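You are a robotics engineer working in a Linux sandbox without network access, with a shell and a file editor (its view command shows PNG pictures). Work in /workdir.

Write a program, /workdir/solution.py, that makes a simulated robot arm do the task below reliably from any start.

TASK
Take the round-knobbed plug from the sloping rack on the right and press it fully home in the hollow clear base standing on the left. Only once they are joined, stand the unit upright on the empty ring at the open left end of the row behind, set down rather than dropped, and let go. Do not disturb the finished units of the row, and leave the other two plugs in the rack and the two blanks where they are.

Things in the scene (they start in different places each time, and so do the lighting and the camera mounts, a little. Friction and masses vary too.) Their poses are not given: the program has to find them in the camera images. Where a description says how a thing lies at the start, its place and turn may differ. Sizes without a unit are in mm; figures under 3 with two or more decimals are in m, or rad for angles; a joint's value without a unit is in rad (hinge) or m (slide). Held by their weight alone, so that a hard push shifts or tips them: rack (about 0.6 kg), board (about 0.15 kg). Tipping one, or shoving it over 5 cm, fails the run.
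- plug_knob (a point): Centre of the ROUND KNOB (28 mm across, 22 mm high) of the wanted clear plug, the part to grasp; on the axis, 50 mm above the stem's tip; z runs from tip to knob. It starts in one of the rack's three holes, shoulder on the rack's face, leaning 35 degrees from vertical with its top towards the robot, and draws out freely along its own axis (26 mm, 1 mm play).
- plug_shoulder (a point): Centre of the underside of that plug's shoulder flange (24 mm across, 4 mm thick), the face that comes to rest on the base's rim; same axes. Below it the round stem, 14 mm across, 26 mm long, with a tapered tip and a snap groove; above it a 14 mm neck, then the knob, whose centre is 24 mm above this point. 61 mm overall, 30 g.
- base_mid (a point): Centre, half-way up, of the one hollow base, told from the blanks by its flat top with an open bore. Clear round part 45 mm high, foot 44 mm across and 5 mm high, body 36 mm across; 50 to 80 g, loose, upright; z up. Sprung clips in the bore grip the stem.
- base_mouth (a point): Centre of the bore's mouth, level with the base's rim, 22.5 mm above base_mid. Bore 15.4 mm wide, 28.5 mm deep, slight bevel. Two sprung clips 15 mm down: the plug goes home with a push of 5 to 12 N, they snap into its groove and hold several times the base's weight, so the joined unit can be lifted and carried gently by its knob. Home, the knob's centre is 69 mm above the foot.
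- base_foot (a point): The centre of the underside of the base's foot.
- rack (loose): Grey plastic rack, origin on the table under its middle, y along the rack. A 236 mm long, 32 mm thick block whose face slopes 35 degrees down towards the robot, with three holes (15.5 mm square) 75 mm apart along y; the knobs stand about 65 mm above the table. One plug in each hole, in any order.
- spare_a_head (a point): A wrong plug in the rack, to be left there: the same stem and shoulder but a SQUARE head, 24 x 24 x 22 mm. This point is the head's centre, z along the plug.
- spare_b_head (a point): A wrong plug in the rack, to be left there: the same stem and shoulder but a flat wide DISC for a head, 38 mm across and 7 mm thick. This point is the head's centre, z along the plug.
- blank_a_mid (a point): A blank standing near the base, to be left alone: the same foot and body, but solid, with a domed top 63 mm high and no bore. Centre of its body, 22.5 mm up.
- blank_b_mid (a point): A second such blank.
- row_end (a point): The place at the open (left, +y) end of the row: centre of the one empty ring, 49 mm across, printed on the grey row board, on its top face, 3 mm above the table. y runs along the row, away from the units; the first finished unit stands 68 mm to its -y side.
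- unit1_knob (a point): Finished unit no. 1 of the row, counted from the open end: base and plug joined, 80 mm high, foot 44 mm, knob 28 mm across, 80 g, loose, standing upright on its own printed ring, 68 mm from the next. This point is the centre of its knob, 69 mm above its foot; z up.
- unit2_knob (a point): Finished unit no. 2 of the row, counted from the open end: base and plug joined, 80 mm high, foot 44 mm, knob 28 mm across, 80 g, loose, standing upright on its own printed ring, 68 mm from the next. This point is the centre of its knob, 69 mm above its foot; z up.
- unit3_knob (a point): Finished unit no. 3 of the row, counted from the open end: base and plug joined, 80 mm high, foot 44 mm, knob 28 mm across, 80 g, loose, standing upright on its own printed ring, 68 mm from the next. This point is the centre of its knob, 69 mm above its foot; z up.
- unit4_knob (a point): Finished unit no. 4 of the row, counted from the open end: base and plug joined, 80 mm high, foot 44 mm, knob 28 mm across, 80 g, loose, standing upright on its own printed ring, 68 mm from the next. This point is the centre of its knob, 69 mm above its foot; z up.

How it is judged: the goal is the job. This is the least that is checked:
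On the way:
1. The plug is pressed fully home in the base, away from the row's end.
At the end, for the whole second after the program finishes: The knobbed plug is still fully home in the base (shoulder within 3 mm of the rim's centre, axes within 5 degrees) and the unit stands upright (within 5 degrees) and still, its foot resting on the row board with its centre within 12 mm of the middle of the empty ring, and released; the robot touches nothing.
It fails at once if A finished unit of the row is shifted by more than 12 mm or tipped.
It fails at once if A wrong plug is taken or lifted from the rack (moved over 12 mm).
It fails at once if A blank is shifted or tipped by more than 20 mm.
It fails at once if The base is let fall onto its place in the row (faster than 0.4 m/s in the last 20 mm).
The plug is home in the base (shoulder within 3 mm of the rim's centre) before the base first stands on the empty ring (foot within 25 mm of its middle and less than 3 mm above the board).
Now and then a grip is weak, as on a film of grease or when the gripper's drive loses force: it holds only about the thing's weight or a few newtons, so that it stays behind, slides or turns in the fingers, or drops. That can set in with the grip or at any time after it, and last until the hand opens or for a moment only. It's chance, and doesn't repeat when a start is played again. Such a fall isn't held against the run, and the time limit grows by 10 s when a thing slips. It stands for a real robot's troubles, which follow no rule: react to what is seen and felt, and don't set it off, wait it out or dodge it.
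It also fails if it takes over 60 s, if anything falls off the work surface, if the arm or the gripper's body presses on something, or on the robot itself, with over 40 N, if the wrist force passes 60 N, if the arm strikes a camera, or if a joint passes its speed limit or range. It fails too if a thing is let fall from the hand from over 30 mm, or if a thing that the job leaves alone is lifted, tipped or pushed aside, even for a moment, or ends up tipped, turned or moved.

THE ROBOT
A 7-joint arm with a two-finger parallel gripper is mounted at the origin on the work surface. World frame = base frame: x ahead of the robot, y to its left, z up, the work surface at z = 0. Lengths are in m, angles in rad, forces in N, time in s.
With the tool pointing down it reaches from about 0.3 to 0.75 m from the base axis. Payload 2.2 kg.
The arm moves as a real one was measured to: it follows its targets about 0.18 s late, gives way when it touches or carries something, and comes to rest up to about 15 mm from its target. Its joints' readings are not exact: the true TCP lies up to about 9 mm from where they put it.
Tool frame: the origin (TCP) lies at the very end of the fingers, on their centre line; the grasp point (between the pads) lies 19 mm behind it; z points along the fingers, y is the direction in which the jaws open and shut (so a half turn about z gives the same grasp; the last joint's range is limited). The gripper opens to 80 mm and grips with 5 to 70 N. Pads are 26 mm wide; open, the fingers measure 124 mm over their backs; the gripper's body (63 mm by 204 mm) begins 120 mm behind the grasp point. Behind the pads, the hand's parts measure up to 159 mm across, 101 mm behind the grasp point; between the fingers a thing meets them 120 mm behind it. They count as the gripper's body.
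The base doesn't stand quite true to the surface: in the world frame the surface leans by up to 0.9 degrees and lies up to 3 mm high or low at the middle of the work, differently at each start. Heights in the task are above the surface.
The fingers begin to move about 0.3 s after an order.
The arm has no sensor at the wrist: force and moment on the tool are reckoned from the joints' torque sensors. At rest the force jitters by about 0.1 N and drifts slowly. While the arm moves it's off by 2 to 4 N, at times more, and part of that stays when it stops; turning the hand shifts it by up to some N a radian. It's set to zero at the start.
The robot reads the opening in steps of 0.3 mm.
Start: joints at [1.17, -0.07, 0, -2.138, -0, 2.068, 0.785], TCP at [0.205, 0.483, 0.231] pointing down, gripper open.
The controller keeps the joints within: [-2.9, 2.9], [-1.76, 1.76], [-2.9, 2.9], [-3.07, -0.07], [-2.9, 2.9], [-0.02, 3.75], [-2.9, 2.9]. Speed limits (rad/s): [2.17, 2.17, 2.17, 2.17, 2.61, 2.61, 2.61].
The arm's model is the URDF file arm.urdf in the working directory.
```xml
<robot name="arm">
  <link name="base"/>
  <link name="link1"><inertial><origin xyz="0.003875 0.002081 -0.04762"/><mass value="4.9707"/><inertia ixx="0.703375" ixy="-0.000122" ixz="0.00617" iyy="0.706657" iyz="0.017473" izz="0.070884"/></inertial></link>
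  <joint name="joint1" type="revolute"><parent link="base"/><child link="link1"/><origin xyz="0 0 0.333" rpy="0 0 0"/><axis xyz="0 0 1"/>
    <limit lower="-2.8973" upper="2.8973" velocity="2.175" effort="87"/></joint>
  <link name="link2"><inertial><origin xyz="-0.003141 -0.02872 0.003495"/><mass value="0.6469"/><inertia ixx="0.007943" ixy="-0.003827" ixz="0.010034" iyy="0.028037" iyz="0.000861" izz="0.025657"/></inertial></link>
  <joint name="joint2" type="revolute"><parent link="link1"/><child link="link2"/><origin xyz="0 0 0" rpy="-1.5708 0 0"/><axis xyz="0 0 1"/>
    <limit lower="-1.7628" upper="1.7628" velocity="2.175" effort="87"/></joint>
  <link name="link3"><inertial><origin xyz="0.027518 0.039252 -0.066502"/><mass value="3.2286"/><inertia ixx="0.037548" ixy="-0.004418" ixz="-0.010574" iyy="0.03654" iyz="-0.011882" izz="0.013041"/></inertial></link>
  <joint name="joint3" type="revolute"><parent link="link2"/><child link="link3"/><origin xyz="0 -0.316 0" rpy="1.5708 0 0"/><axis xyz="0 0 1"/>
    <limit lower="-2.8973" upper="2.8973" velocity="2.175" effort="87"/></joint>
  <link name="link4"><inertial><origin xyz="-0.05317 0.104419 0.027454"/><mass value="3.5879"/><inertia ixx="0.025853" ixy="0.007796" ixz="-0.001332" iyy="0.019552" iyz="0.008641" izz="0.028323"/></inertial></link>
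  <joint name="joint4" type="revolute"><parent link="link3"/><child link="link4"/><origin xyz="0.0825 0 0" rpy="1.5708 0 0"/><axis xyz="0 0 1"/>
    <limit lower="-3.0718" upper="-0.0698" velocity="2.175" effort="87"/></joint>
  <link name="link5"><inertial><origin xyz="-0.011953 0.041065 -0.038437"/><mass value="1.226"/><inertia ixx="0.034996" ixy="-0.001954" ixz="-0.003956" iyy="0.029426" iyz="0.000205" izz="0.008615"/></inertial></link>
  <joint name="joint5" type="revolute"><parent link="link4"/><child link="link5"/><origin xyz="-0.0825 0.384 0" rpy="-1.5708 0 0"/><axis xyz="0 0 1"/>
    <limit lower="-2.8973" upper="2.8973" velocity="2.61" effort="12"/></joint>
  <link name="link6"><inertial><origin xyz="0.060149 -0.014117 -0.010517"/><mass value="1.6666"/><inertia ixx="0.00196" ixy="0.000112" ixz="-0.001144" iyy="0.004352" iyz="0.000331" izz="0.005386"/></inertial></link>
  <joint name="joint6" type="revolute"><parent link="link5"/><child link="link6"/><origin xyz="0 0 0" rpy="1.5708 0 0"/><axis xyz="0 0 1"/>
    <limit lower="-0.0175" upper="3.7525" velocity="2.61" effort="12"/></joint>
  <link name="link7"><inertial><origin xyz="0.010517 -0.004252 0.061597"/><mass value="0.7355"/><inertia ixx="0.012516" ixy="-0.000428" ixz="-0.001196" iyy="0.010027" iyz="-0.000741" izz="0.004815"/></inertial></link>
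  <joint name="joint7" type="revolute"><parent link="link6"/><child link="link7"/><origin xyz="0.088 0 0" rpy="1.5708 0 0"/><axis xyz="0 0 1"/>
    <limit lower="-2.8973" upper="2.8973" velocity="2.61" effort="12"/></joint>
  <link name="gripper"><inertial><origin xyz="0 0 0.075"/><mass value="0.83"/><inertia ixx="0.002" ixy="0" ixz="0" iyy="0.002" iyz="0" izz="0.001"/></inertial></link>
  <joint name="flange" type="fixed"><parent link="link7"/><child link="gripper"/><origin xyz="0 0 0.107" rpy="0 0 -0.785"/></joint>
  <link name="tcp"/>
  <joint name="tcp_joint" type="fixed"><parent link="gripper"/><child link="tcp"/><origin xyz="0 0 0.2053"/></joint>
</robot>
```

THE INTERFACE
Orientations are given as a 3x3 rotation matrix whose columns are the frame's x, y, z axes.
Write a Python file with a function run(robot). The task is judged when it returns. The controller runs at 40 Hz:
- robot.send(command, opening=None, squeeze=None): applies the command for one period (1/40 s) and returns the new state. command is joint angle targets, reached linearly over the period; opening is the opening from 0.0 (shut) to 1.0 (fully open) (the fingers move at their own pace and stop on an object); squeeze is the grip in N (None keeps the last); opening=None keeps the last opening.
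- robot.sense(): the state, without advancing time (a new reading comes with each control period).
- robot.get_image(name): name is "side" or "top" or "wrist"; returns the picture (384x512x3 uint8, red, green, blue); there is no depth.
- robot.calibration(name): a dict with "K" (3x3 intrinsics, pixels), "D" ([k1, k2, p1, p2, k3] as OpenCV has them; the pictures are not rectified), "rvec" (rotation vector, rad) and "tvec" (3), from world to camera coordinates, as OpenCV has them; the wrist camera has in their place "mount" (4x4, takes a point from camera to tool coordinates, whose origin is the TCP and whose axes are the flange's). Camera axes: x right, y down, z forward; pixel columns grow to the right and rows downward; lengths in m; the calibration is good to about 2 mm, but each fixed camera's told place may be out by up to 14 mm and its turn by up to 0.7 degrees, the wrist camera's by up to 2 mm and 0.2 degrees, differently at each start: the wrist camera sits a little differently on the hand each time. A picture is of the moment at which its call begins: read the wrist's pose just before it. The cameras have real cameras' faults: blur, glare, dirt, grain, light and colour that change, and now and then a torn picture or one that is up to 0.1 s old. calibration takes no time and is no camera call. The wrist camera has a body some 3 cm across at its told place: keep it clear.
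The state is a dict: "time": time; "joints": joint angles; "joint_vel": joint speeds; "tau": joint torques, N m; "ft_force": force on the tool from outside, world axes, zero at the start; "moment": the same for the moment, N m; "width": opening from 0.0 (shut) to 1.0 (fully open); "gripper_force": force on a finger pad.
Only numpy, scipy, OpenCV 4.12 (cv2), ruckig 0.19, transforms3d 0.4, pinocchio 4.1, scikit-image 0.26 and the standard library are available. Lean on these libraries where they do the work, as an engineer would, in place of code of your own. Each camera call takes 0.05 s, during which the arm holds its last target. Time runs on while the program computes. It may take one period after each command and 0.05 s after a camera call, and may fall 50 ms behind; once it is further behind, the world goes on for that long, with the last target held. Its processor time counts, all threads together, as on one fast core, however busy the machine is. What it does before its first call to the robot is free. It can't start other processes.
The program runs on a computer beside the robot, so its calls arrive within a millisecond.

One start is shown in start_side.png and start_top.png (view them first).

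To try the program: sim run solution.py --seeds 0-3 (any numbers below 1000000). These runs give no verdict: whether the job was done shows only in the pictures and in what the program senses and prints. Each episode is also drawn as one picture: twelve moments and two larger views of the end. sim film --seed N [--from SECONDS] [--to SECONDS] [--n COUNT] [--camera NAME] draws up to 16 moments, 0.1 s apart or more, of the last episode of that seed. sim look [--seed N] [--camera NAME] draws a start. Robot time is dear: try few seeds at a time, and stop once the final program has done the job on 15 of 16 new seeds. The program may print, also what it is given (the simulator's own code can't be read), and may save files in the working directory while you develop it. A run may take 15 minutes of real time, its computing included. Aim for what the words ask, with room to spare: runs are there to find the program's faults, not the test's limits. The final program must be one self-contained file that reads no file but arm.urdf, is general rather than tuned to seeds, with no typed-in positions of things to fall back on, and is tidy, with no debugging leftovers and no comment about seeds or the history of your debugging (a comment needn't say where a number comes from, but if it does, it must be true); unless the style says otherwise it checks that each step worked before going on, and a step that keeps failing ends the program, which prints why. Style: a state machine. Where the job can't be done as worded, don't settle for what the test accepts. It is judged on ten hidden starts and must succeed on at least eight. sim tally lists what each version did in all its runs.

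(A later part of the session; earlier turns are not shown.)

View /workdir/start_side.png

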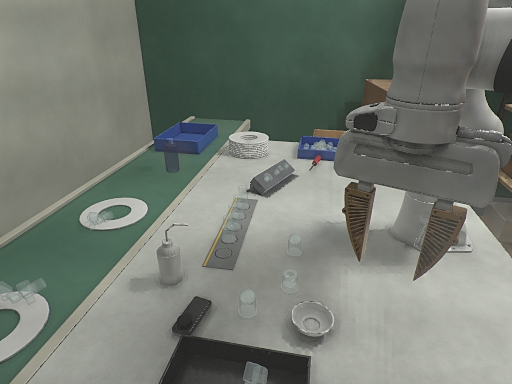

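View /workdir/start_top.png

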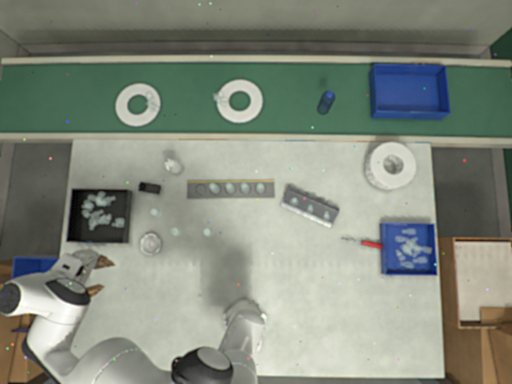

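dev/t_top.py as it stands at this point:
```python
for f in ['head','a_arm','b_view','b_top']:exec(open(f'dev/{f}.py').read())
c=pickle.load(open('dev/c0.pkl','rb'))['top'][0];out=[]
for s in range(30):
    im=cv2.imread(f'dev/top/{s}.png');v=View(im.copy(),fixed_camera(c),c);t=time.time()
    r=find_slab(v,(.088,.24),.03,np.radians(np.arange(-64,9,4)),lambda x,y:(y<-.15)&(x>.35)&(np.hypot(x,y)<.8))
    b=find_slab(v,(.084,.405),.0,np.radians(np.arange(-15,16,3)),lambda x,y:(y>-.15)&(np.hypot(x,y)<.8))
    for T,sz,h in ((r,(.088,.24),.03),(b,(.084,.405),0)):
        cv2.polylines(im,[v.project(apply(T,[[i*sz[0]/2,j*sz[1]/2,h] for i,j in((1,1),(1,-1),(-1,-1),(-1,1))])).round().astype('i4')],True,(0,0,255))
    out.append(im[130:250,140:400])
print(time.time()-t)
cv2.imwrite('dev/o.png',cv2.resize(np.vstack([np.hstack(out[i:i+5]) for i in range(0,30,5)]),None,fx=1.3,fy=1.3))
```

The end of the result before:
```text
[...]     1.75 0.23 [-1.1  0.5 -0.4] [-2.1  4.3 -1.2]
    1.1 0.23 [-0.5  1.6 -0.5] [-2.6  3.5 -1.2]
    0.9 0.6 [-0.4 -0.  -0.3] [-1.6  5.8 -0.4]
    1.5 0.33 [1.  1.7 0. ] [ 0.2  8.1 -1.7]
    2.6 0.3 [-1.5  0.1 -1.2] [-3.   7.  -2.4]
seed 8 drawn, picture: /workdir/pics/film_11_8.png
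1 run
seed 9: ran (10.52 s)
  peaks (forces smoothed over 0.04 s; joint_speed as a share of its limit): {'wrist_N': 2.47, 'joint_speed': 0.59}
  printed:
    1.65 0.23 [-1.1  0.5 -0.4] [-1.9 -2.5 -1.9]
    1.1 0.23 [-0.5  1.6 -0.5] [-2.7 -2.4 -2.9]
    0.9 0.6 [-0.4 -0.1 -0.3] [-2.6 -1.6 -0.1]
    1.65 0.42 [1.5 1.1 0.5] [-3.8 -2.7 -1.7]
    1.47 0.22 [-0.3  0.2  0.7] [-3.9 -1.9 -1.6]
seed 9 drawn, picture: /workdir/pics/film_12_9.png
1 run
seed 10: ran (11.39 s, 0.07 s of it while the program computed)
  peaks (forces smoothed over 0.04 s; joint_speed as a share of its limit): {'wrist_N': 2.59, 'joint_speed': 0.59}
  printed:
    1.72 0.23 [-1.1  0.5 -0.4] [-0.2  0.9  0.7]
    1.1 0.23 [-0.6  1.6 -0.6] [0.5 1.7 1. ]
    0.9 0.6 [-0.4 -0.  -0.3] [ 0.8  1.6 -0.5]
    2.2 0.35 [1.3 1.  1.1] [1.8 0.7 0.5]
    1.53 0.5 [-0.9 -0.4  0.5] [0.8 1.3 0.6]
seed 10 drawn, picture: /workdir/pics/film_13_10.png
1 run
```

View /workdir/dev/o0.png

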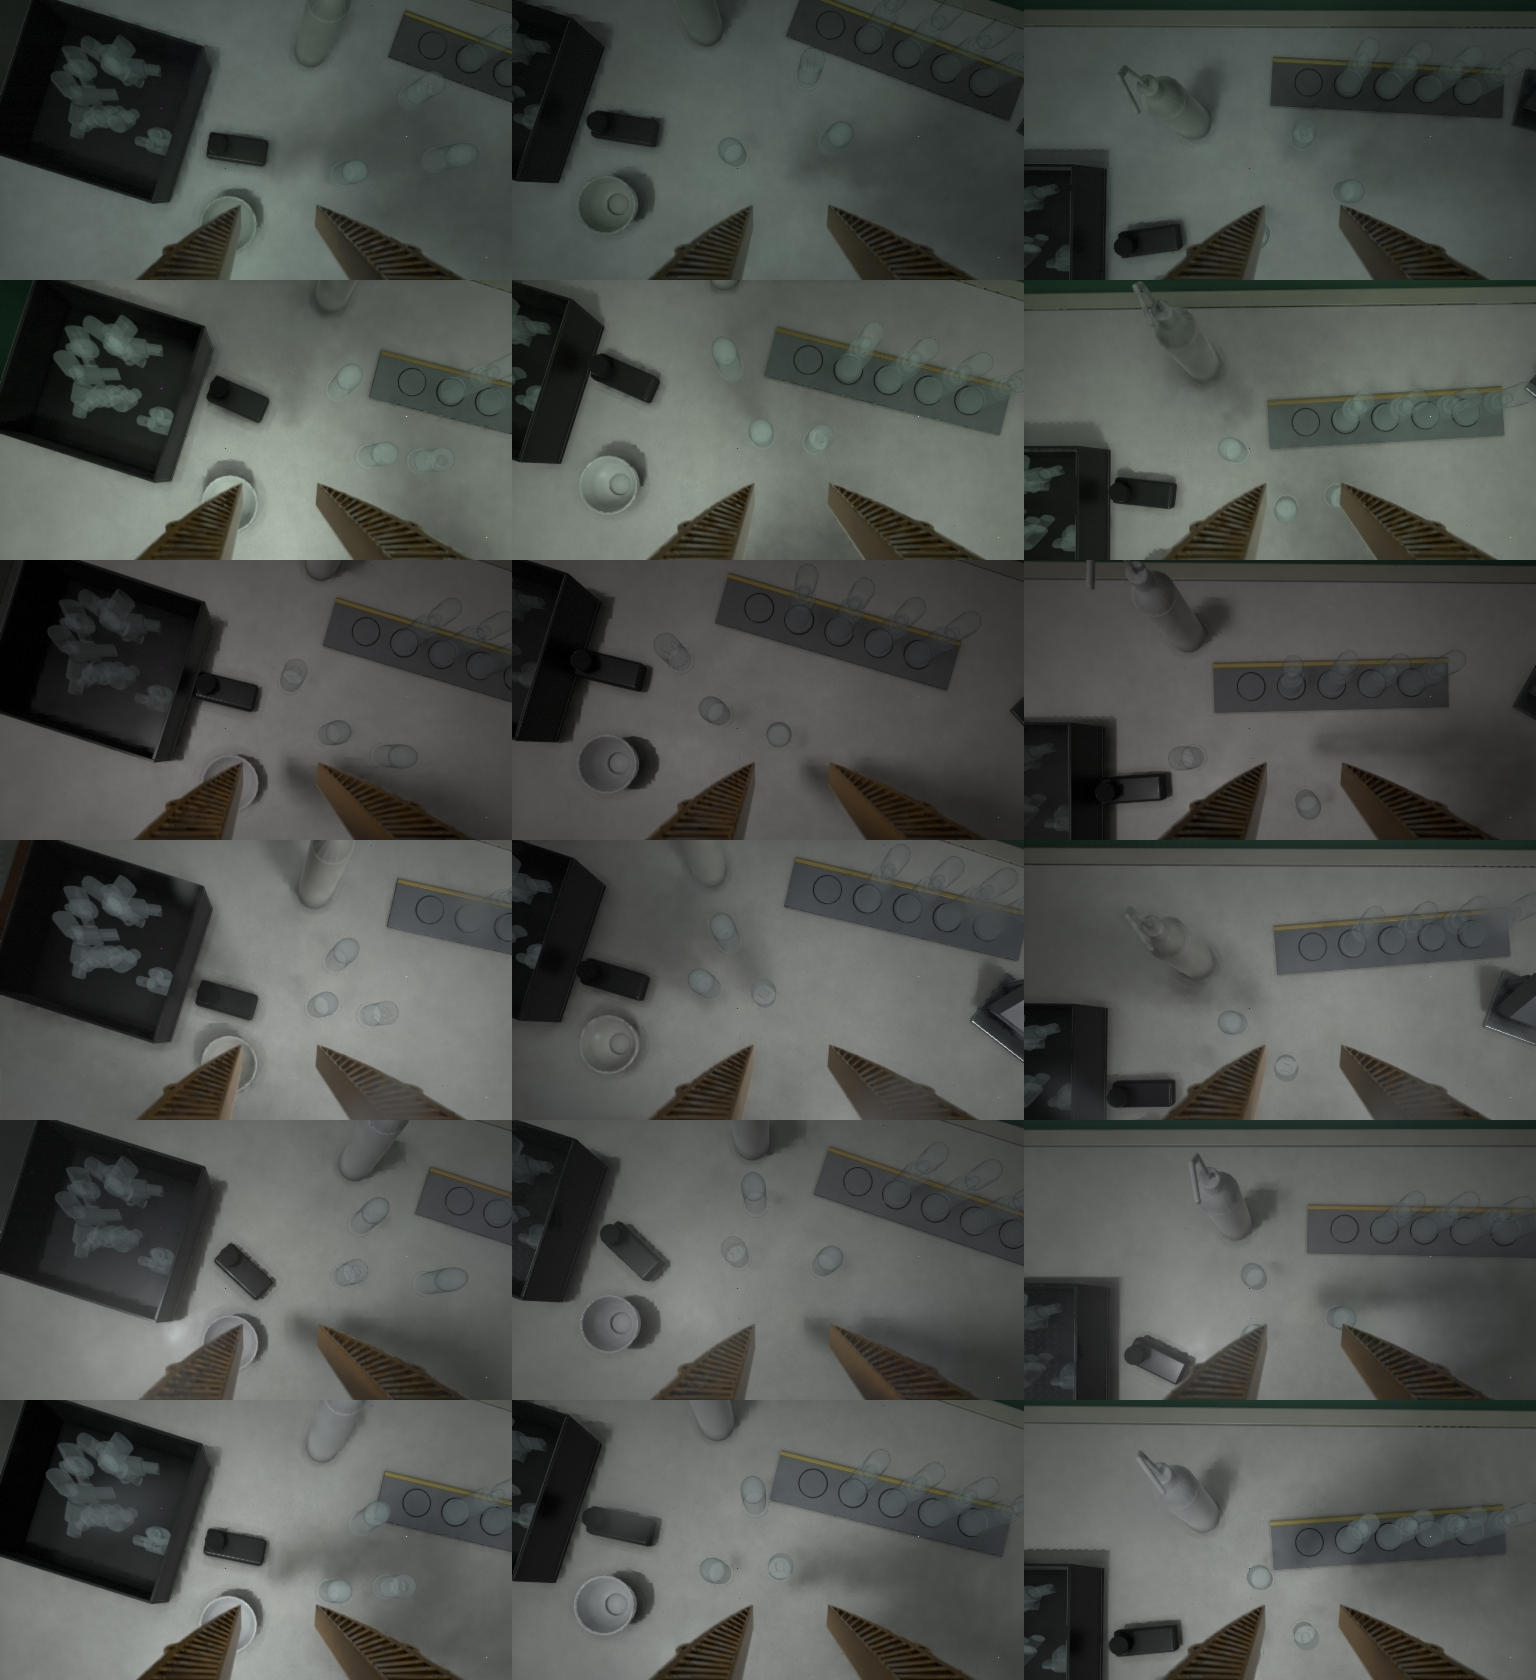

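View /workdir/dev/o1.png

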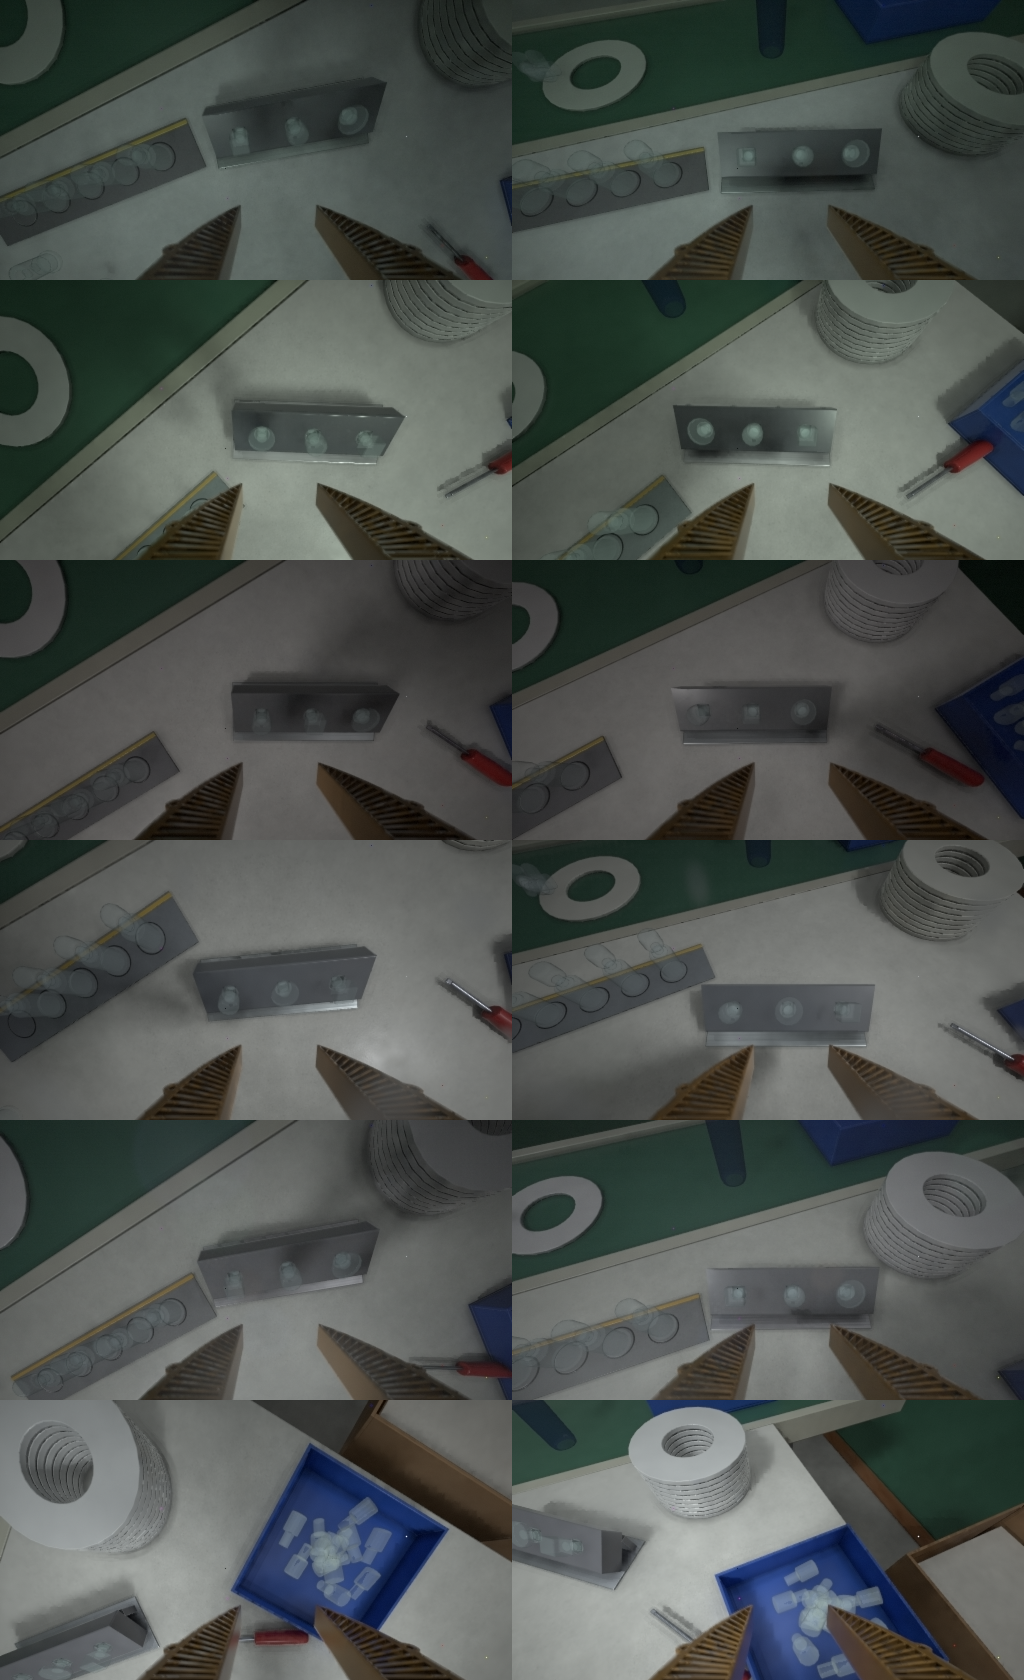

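```bash
cd /workdir; cat > dev/b_edge.py <<'E'
def edge_field(image, blur):
    """Per pixel, the doubled-angle direction of the local edge, scaled by how clearly it stands out."""
    colour = np.log(cv2.GaussianBlur(image.astype(np.float32), (0, 0), 0.6) + 10)
    channels = cv2.transform(colour, np.array([[0.3, 0.5, 0.2], [-1.0, 0.7, 0.3]], np.float32))
    gx, gy = (cv2.Scharr(channels, -1, dx, 1 - dx, scale=1 / 32) for dx in (1, 0))
    xx, yy, xy = (m[..., 0] + m[..., 1] for m in (gx * gx, gy * gy, gx * gy))
    tensor = cv2.GaussianBlur(np.dstack([xx - yy, 2 * xy, xx + yy]), (0, 0), blur)
    energy = tensor[..., 2]
    noise = np.percentile(energy[::4, ::4], 30)
    around = cv2.GaussianBlur(energy, (0, 0), 3.0)
    return tensor[..., :2] / (0.6 * energy + 0.6 * around + 3 * noise)[..., None]
E
cat > dev/common.py <<'E'
for f in ['head','a_arm','b_view','b_top','b_edge']:exec(open(f'dev/{f}.py').read())
def load(name):
    d=pickle.load(open(f'dev/{name}.pkl','rb'));c=d['cal']['wrist'];S=d['shots']
    return d,[View(np.median([s[1] for s in S[i:i+3]],0).astype('u1'),S[i+1][0]@c['mount'],c) for i in range(0,len(S),3)]
E
python - <<'E'
exec(open('dev/common.py').read())
rows=[]
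for n,k,(u,v),k2,(u2,v2) in [('g1',0,(400,120),4,(290,155)),('g4',0,(385,140),5,(240,155)),('g8',0,(350,140),4,(275,170)),('g9',0,(400,125),4,(285,170))]:
    d,V=load(n);o=[]
    for k,u,v,h in((k,u,v,70),(k2,u2,v2,40)):
        im=V[k].image;f=edge_field(im,.8);a=np.arctan2(f[...,1],f[...,0]);m=np.hypot(*f.transpose(2,0,1))
        hsv=cv2.cvtColor(np.dstack([(a+np.pi)*90/np.pi,0*a+200,np.clip(m*230,0,255)]).astype('u1'),cv2.COLOR_HSV2BGR)
        c=im[v-h:v+h,u-90:u+90,::-1].astype('f4');lo,hi=np.percentile(c,[1,99.8]);c=np.clip((c-lo)/(hi-lo)*255,0,255).astype('u1')
        o.append([c,hsv[v-h:v+h,u-90:u+90]])
    rows.append(np.hstack([cv2.resize(o[0][0],None,fx=3,fy=3,interpolation=2)[:400],cv2.resize(o[0][1],None,fx=3,fy=3)[:400],cv2.resize(np.vstack(o[1]),(720,640),interpolation=2)[np.r_[60:260,380:580]]]))
cv2.imwrite('dev/o.png',np.vstack(rows))
E
```

View /workdir/dev/o.png

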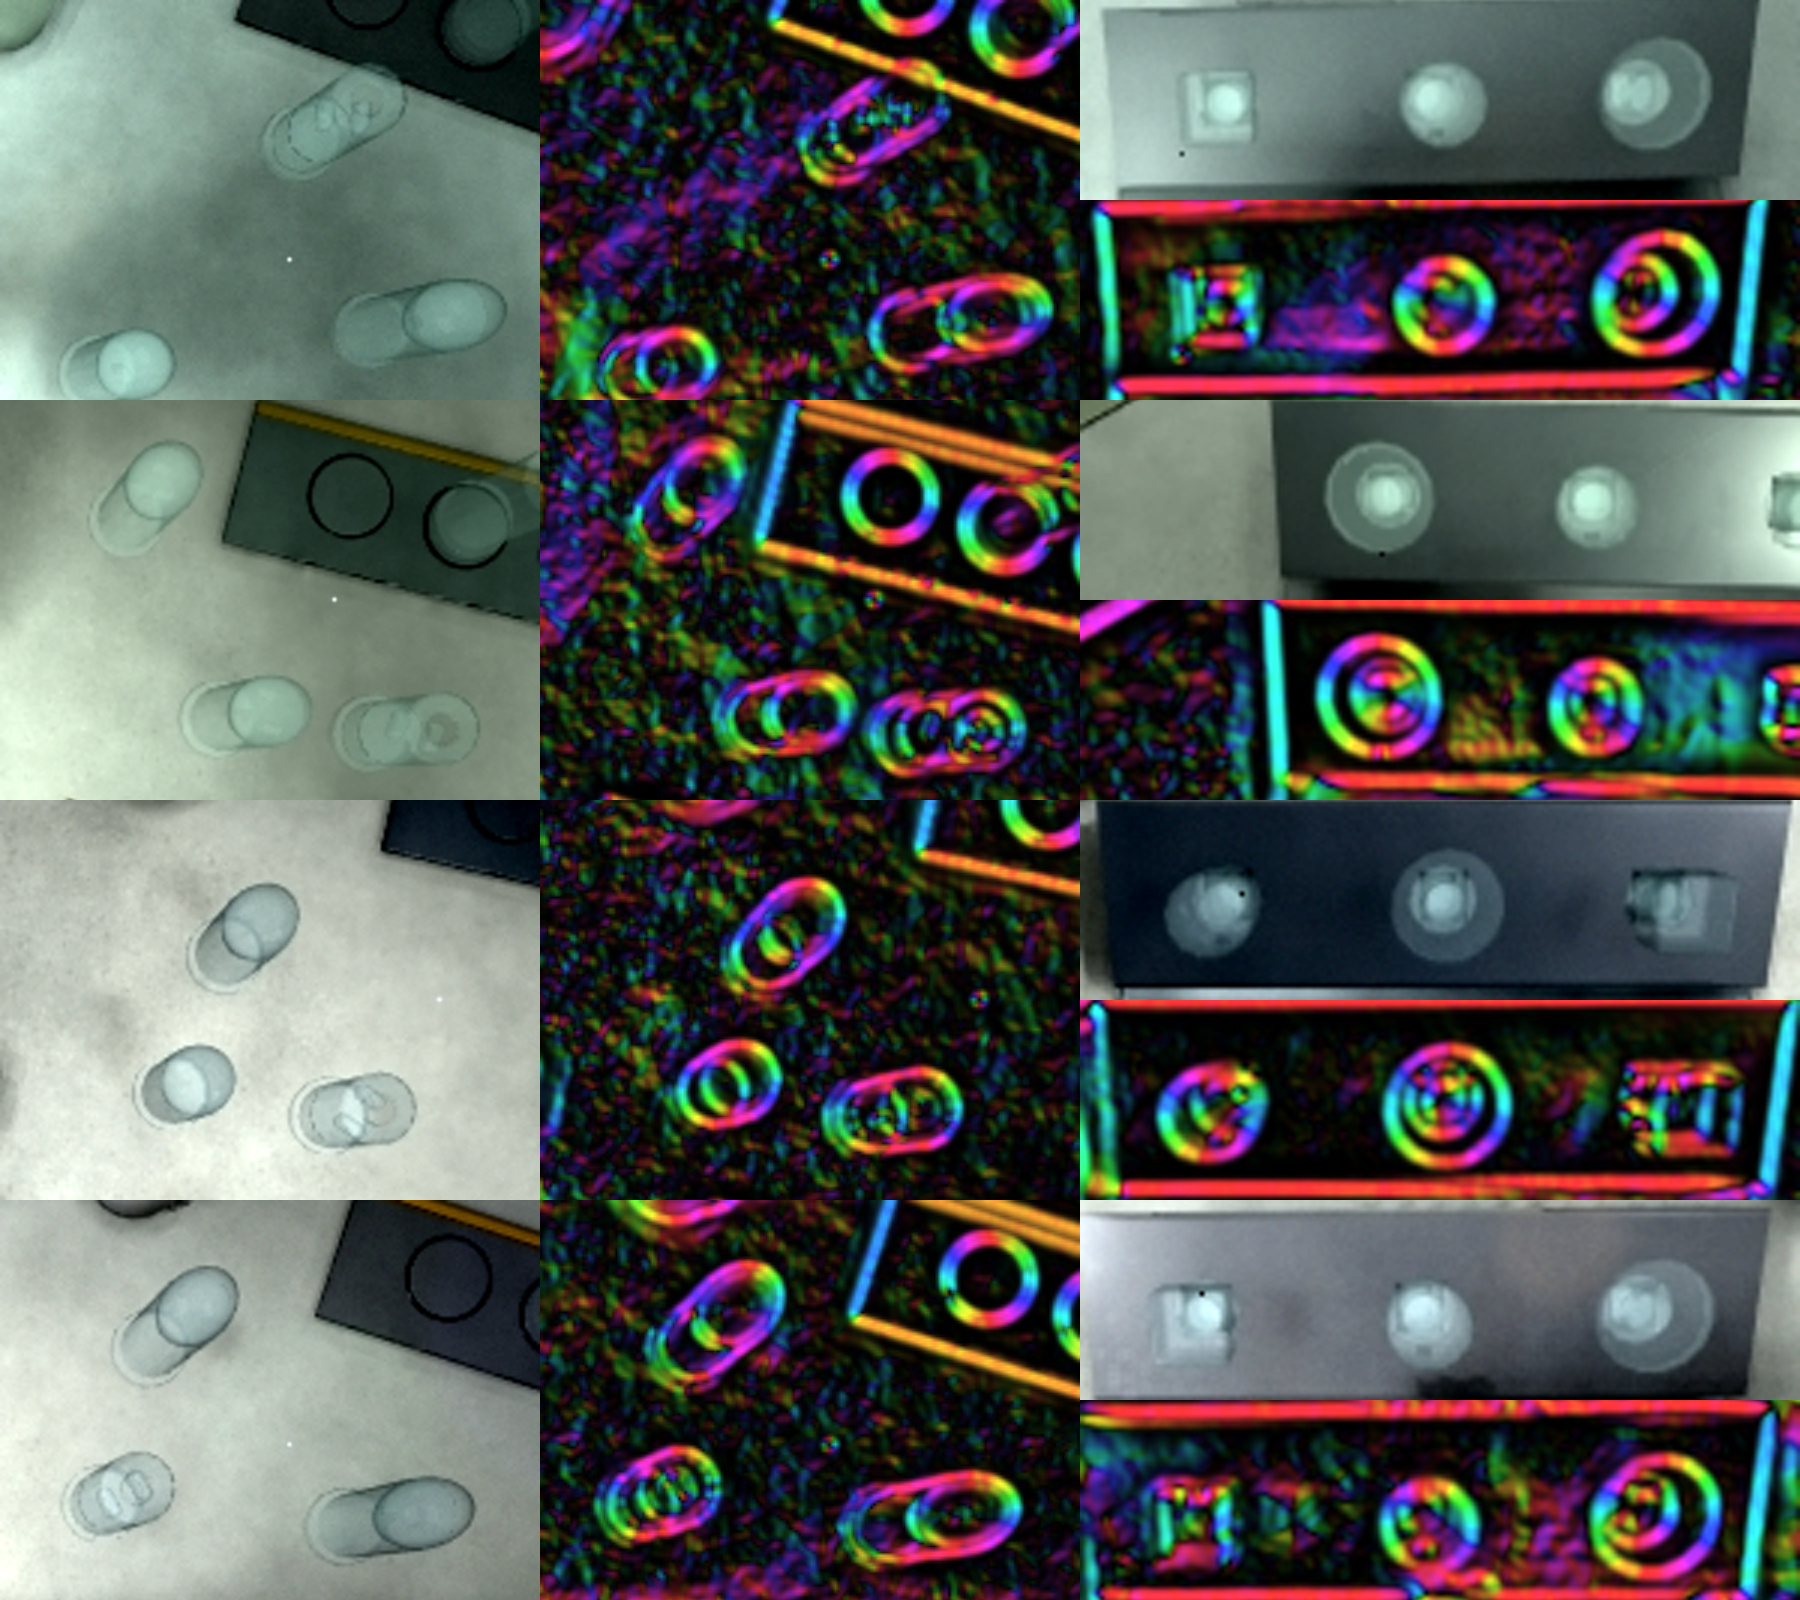

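```bash
cd /workdir; cat > dev/c_shape.py <<'E'
# ---------------------------------------------------------------- outlines
# A shape maps the eye's place, in the thing's own frame, to the line segments seen of it.

def segments(points):
    return np.stack([points[:-1], points[1:]], axis=1)


def line(a, b, spacing=0.004):
    return segments(np.linspace(a, b, int(np.linalg.norm(np.subtract(a, b)) / spacing) + 2))


def arc(radius, z, start=0.0, stop=2 * np.pi):
    angle = np.linspace(start, stop, int((stop - start) * radius / 0.0035) + 2)
    return segments(np.c_[radius * np.cos(angle), radius * np.sin(angle), np.full_like(angle, z)])


def cylinder(eye, radius, low, high, sides=True, top=True):
    """The top rim, the near part of the bottom rim and the two grazing lines."""
    facing = np.arctan2(eye[1], eye[0])
    half = np.arccos(min(1.0, radius / (np.hypot(*eye[:2]) + 1e-9)))
    parts = [arc(radius, low, facing - half, facing + half)]
    if top:
        parts.append(arc(radius, high))
    if sides and half > 0:
        for angle in (facing - half, facing + half):
            x, y = radius * np.cos(angle), radius * np.sin(angle)
            parts.append(line([x, y, low], [x, y, high]))
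    return np.concatenate(parts)


def ball(eye, radius, z):
    sight = eye - [0, 0, z]
    turn = Rotation.from_euler("ZY", [np.arctan2(sight[1], sight[0]), np.arctan2(np.hypot(*sight[:2]), sight[2])])
    return arc(radius, 0.0) @ turn.as_matrix().T + [0, 0, z]


def box(eye, half, low, high, spacing=0.004):
    """The edges of the faces that are turned to the eye; half is the (x, y) half size."""
    bounds = np.array([[-half[0], -half[1], low], [half[0], half[1], high]])
    seen = np.array([eye < bounds[0], eye > bounds[1]])
    parts = []
    for axis in range(3):
        u, v = (axis + 1) % 3, (axis + 2) % 3
        for i, j in product((0, 1), repeat=2):
            if seen[i, u] or seen[j, v]:
                ends = bounds.copy()
                ends[:, u], ends[:, v] = bounds[i, u], bounds[j, v]
                parts.append(line(*ends, spacing))
    return np.concatenate(parts)


def foot_shape(eye):
    return np.concatenate([cylinder(eye, 0.018, 0.005, BASE_HEIGHT, top=False),
                           cylinder(eye, 0.022, 0.0, 0.005, sides=False, top=False)])


def base_shape(eye):
    return np.concatenate([foot_shape(eye), arc(0.018, BASE_HEIGHT)])


def blank_shape(eye):
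    return np.concatenate([foot_shape(eye), ball(eye, 0.018, BASE_HEIGHT)])


def knob_head(eye):
    return cylinder(eye, 0.014, 0.013, 0.035)


def square_head(eye):
    return box(eye, (0.012, 0.012), 0.013, 0.035)


def disc_head(eye):
    return cylinder(eye, 0.019, 0.013, 0.020)
E
cat > dev/d_match.py <<'E'
# ---------------------------------------------------------------- matching

def support(views, shape, poses):
    """For each of some nearby poses: the outline's length in pixels that edges back up, and its length in view."""
    poses = np.asarray(poses, np.float32).reshape(-1, 4, 4)
    inverse = np.linalg.inv(poses[len(poses) // 2])
    backed, visible = np.zeros(len(poses)), np.zeros(len(poses))
    for view in views:
        ends = shape(apply(inverse, view.eye)).reshape(-1, 3).astype(np.float32)
        pixels = view.project(ends @ poses[:, :3, :3].transpose(0, 2, 1) + poses[:, None, :3, 3]).astype(np.float32)
        a, b = pixels[:, ::2], pixels[:, 1::2]
        field = cv2.remap(view.field, (a + b) / 2, None, cv2.INTER_LINEAR)
        dx, dy = b[..., 0] - a[..., 0], b[..., 1] - a[..., 1]
        length = np.hypot(dx, dy) + 1e-6
        backed += (((dy * dy - dx * dx) * field[..., 0] - 2 * dx * dy * field[..., 1]) / length).sum(1)
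        visible += (length * field[..., 2]).sum(1)
    return backed, visible


def clarity(views, shape, poses):
    """Mean edge support along the outline, about 0 on bare table and 1 for a crisp match."""
    backed, visible = support(views, shape, poses)
    return backed / (visible + 30)


def displaced(pose, steps):
    """The pose moved by each row of steps: three shifts and a rotation vector, in its own frame."""
    moves = np.tile(np.eye(4), (len(steps), 1, 1))
    moves[:, :3, 3] = steps[:, :3]
    moves[:, :3, :3] = Rotation.from_rotvec(steps[:, 3:]).as_matrix()
    return pose @ moves


def refine(views, shape, pose, spans, rounds=9):
    """Pattern search from pose; spans gives the first step for each of the six freedoms."""
    steps = np.array(list(product(*[(-s, 0.0, s) if s else (0.0,) for s in spans])))
    for _ in range(rounds):
        poses = displaced(pose, steps)
        scores = clarity(views, shape, poses)
        pose, steps = poses[scores.argmax()], steps * 0.7
    return pose, scores.max()
E
cat >> dev/head.py <<'E'
from itertools import product, permutations
BASE_HEIGHT=.045
E
cat > dev/common.py <<'E'
for f in ['head','a_arm','b_view','b_top','b_edge','c_shape','d_match']:exec(open(f'dev/{f}.py').read())
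np.set_printoptions(precision=3,suppress=True,linewidth=170)
def load(name):
    d=pickle.load(open(f'dev/{name}.pkl','rb'));c=d['cal']['wrist'];S=d['shots']
    V=[View(np.median([s[1] for s in S[i:i+3]],0).astype('u1'),S[i+1][0]@c['mount'],c) for i in range(0,len(S),3)]
    for v in V:
        m=np.ones((384,512),'f4');m[338:]=0
        cv2.fillPoly(m,[np.array([[246,202],[226,345],[115,345],[117,295],[168,240]]),np.array([[313,202],[313,228],[398,345],[505,345],[503,295],[430,240]])],0)
        v.field=np.dstack([edge_field(v.image,.8),m*0+1])*m[...,None]
    return d,V
def draw(v,items,r=32,Z=5):
    c=v.project(items[0][1][:3,3]+items[0][1][:3,2]*.02).round().astype(int)
    rx,ry=(r,r) if np.isscalar(r) else r
    im=cv2.getRectSubPix(v.image,(2*rx+1,2*ry+1),tuple(map(float,c)))[...,::-1].astype('f4');lo,hi=np.percentile(im,[1,99.8])
    im=cv2.resize(np.clip((im-lo)/(hi-lo+1)*255,0,255).astype('u1'),None,fx=Z,fy=Z,interpolation=2)
    for sh,T in items:
        for p in (v.project(apply(T,sh(apply(np.linalg.inv(T),v.eye)).mean(1)))-c+(rx+.5,ry+.5))*Z-.5: cv2.circle(im,tuple(np.round(p).astype(int)),1,(0,0,255),-1)
    return im
E
cat > dev/t_parts.py <<'E'
exec(open('dev/common.py').read())
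rows=[]
for n in ['e0','g1','g4','g5','g8','g9','g10']:
    d,V=load(n);V=V[:3];t=time.time()
    st=np.array([[x,y,0,0,0,0] for x in np.arange(-5,6)*.004 for y in np.arange(-5,6)*.004]);C=[]
    for x in np.arange(.36,.64,.044):
        for y in np.arange(.08,.46,.044):
            P=displaced(shift(x,y),st);s=np.maximum(clarity(V,base_shape,P),clarity(V,blank_shape,P));C.append((s.max(),P[s.argmax()]))
    C.sort(key=lambda c:-c[0]);K=[]
    for s,P in C:
        if all(np.linalg.norm(P[:2,3]-Q[:2,3])>.04 for _,Q in K):K.append((s,P))
    print(n,time.time()-t);o=[]
    for s,P in K[:6]:
        a,sa=refine(V,base_shape,P,[.002,.002,.004,0,0,0]);b,sb=refine(V,blank_shape,P,[.002,.002,.004,0,0,0])
        print('  ',round(s,2),a[:3,3]*1000,round(sa,2),b[:3,3]*1000,round(sb,2),'BASE' if sa>sb else '')
        o+=[draw(v,[(base_shape,a) if sa>sb else (blank_shape,b)],Z=4) for v in V[:2]]
    print(time.time()-t);rows.append(np.hstack(o[:6]))
cv2.imwrite('dev/o.png',np.vstack(rows))
E
OMP_NUM_THREADS=1 python dev/t_parts.py
```

View /workdir/dev/o.png

```text
e0 0.9153611660003662
   0.69 [406.    230.379   8.931] 0.77 [404.909 230.      4.489] 0.75 BASE
   0.68 [457.134 162.83    7.499] 0.73 [456.62  162.105   4.309] 0.68 BASE
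   0.61 [568.855 367.885   9.56 ] 0.78 [569.471 368.929   5.359] 0.71 BASE
   0.47 [412.581 395.85    5.02 ] 0.46 [409.735 400.15   -5.231] 0.49 
   0.4 [624.582 191.961  12.466] 0.48 [626.799 190.721   6.543] 0.45 BASE
   0.38 [624.515 123.753   5.834] 0.42 [626.    121.959   3.16 ] 0.41 BASE
1.2833871841430664
g1 1.0167829990386963
   0.62 [433.458 264.235   4.329] 0.7 [433.442 264.379   2.182] 0.65 BASE
   0.62 [504.861 120.536   1.072] 0.63 [504.855 120.539   0.876] 0.61 BASE
   0.52 [594.459 191.275  -1.308] 0.55 [596.5  191.02  -8.76] 0.52 BASE
   0.39 [423.835 413.856  -3.481] 0.38 [424.    413.971  -4.672] 0.39 
   0.35 [610.414 377.693   4.   ] 0.37 [608.32  377.706  -1.581] 0.36 BASE
   0.22 [380.905 414.398  -4.231] 0.22 [381.608 408.105   0.589] 0.23 
1.3103227615356445
g4 0.6096155643463135
   0.65 [538.193 304.427   2.361] 0.67 [538.529 304.649   1.412] 0.63 BASE
   0.64 [445.513 221.038   3.019] 0.69 [445.286 221.165   0.511] 0.66 BASE
   0.58 [462.98  135.531   1.842] 0.62 [463.158 134.294  -4.729] 0.59 BASE
   0.43 [596.542 117.734  -2.491] 0.46 [596.351 118.5     0.259] 0.44 BASE
   0.37 [584.045 187.115   0.24 ] 0.37 [583.865 186.905  -6.989] 0.32 BASE
   0.29 [460.365 426.      4.329] 0.3 [460.    425.779   6.8  ] 0.29 BASE
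0.8263623714447021
g5 0.6065707206726074
   0.72 [427.22  287.814   7.002] 0.79 [427.286 288.266   4.199] 0.77 BASE
   0.66 [421.736 186.365   5.347] 0.75 [421.785 186.305   3.181] 0.76 
   0.63 [493.376 374.791   4.819] 0.77 [493.629 375.241   2.259] 0.72 BASE
   0.39 [613.602  75.781   6.722] 0.41 [614.733  75.957   0.985] 0.39 BASE
   0.39 [612.292 212.98    5.744] 0.41 [613.544 212.12    0.24 ] 0.38 BASE
   0.38 [444.515 436.815  -5.729] 0.4 [444.41 436.46  -9.25] 0.43 
0.8209958076477051
g8 0.6778554916381836
   0.65 [433.085 307.5     3.103] 0.71 [432.971 307.794   2.388] 0.68 BASE
   0.63 [516.63  301.835   3.271] 0.71 [516.701 302.235   1.227] 0.71 BASE
   0.62 [446.859 218.606   1.924] 0.7 [446.959 218.255  -0.898] 0.68 BASE
   0.4 [623.177 360.     -5.492] 0.41 [623.082 359.846 -11.294] 0.43 
   0.31 [397.779 421.986   5.107] 0.34 [397.693 422.686   7.676] 0.34 
   0.3 [619.299 216.307   1.788] 0.3 [619.576 216.539  -3.769] 0.29 BASE
0.9690940380096436
g9 0.6029098033905029
   0.66 [558.585 269.785   0.553] 0.74 [558.574 269.58   -0.819] 0.76 
   0.64 [493.52  133.341   3.172] 0.68 [493.885 132.995   0.96 ] 0.7 
   0.6 [464.392 270.101   0.202] 0.66 [464.255 270.     -1.17 ] 0.66 
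   0.3 [650.398 295.402   2.997] 0.33 [650.398 295.466  -2.858] 0.34 
   0.29 [621.564 166.8    -1.   ] 0.3 [622.029 167.213  -2.329] 0.28 BASE
   0.26 [627.581  69.602  -7.333] 0.27 [627.667  69.602  -8.623] 0.29 
0.8198871612548828
g10 0.6649761199951172
   0.65 [525.286 259.691   3.427] 0.7 [525.464 259.885   0.642] 0.67 BASE
   0.62 [435.275 188.539   2.428] 0.63 [435.286 188.615  -0.938] 0.59 BASE
   0.57 [398.812 278.624   6.899] 0.67 [398.696 278.65    4.528] 0.64 BASE
   0.45 [625.667 366.567  -0.903] 0.45 [624.634 365.155   1.282] 0.46 
   0.39 [426.809 417.031  -2.479] 0.4 [426.913 417.031  -3.011] 0.41 
   0.39 [591.52  112.245  -3.51 ] 0.4 [590.499 114.309   0.619] 0.39 BASE
0.8707034587860107
```

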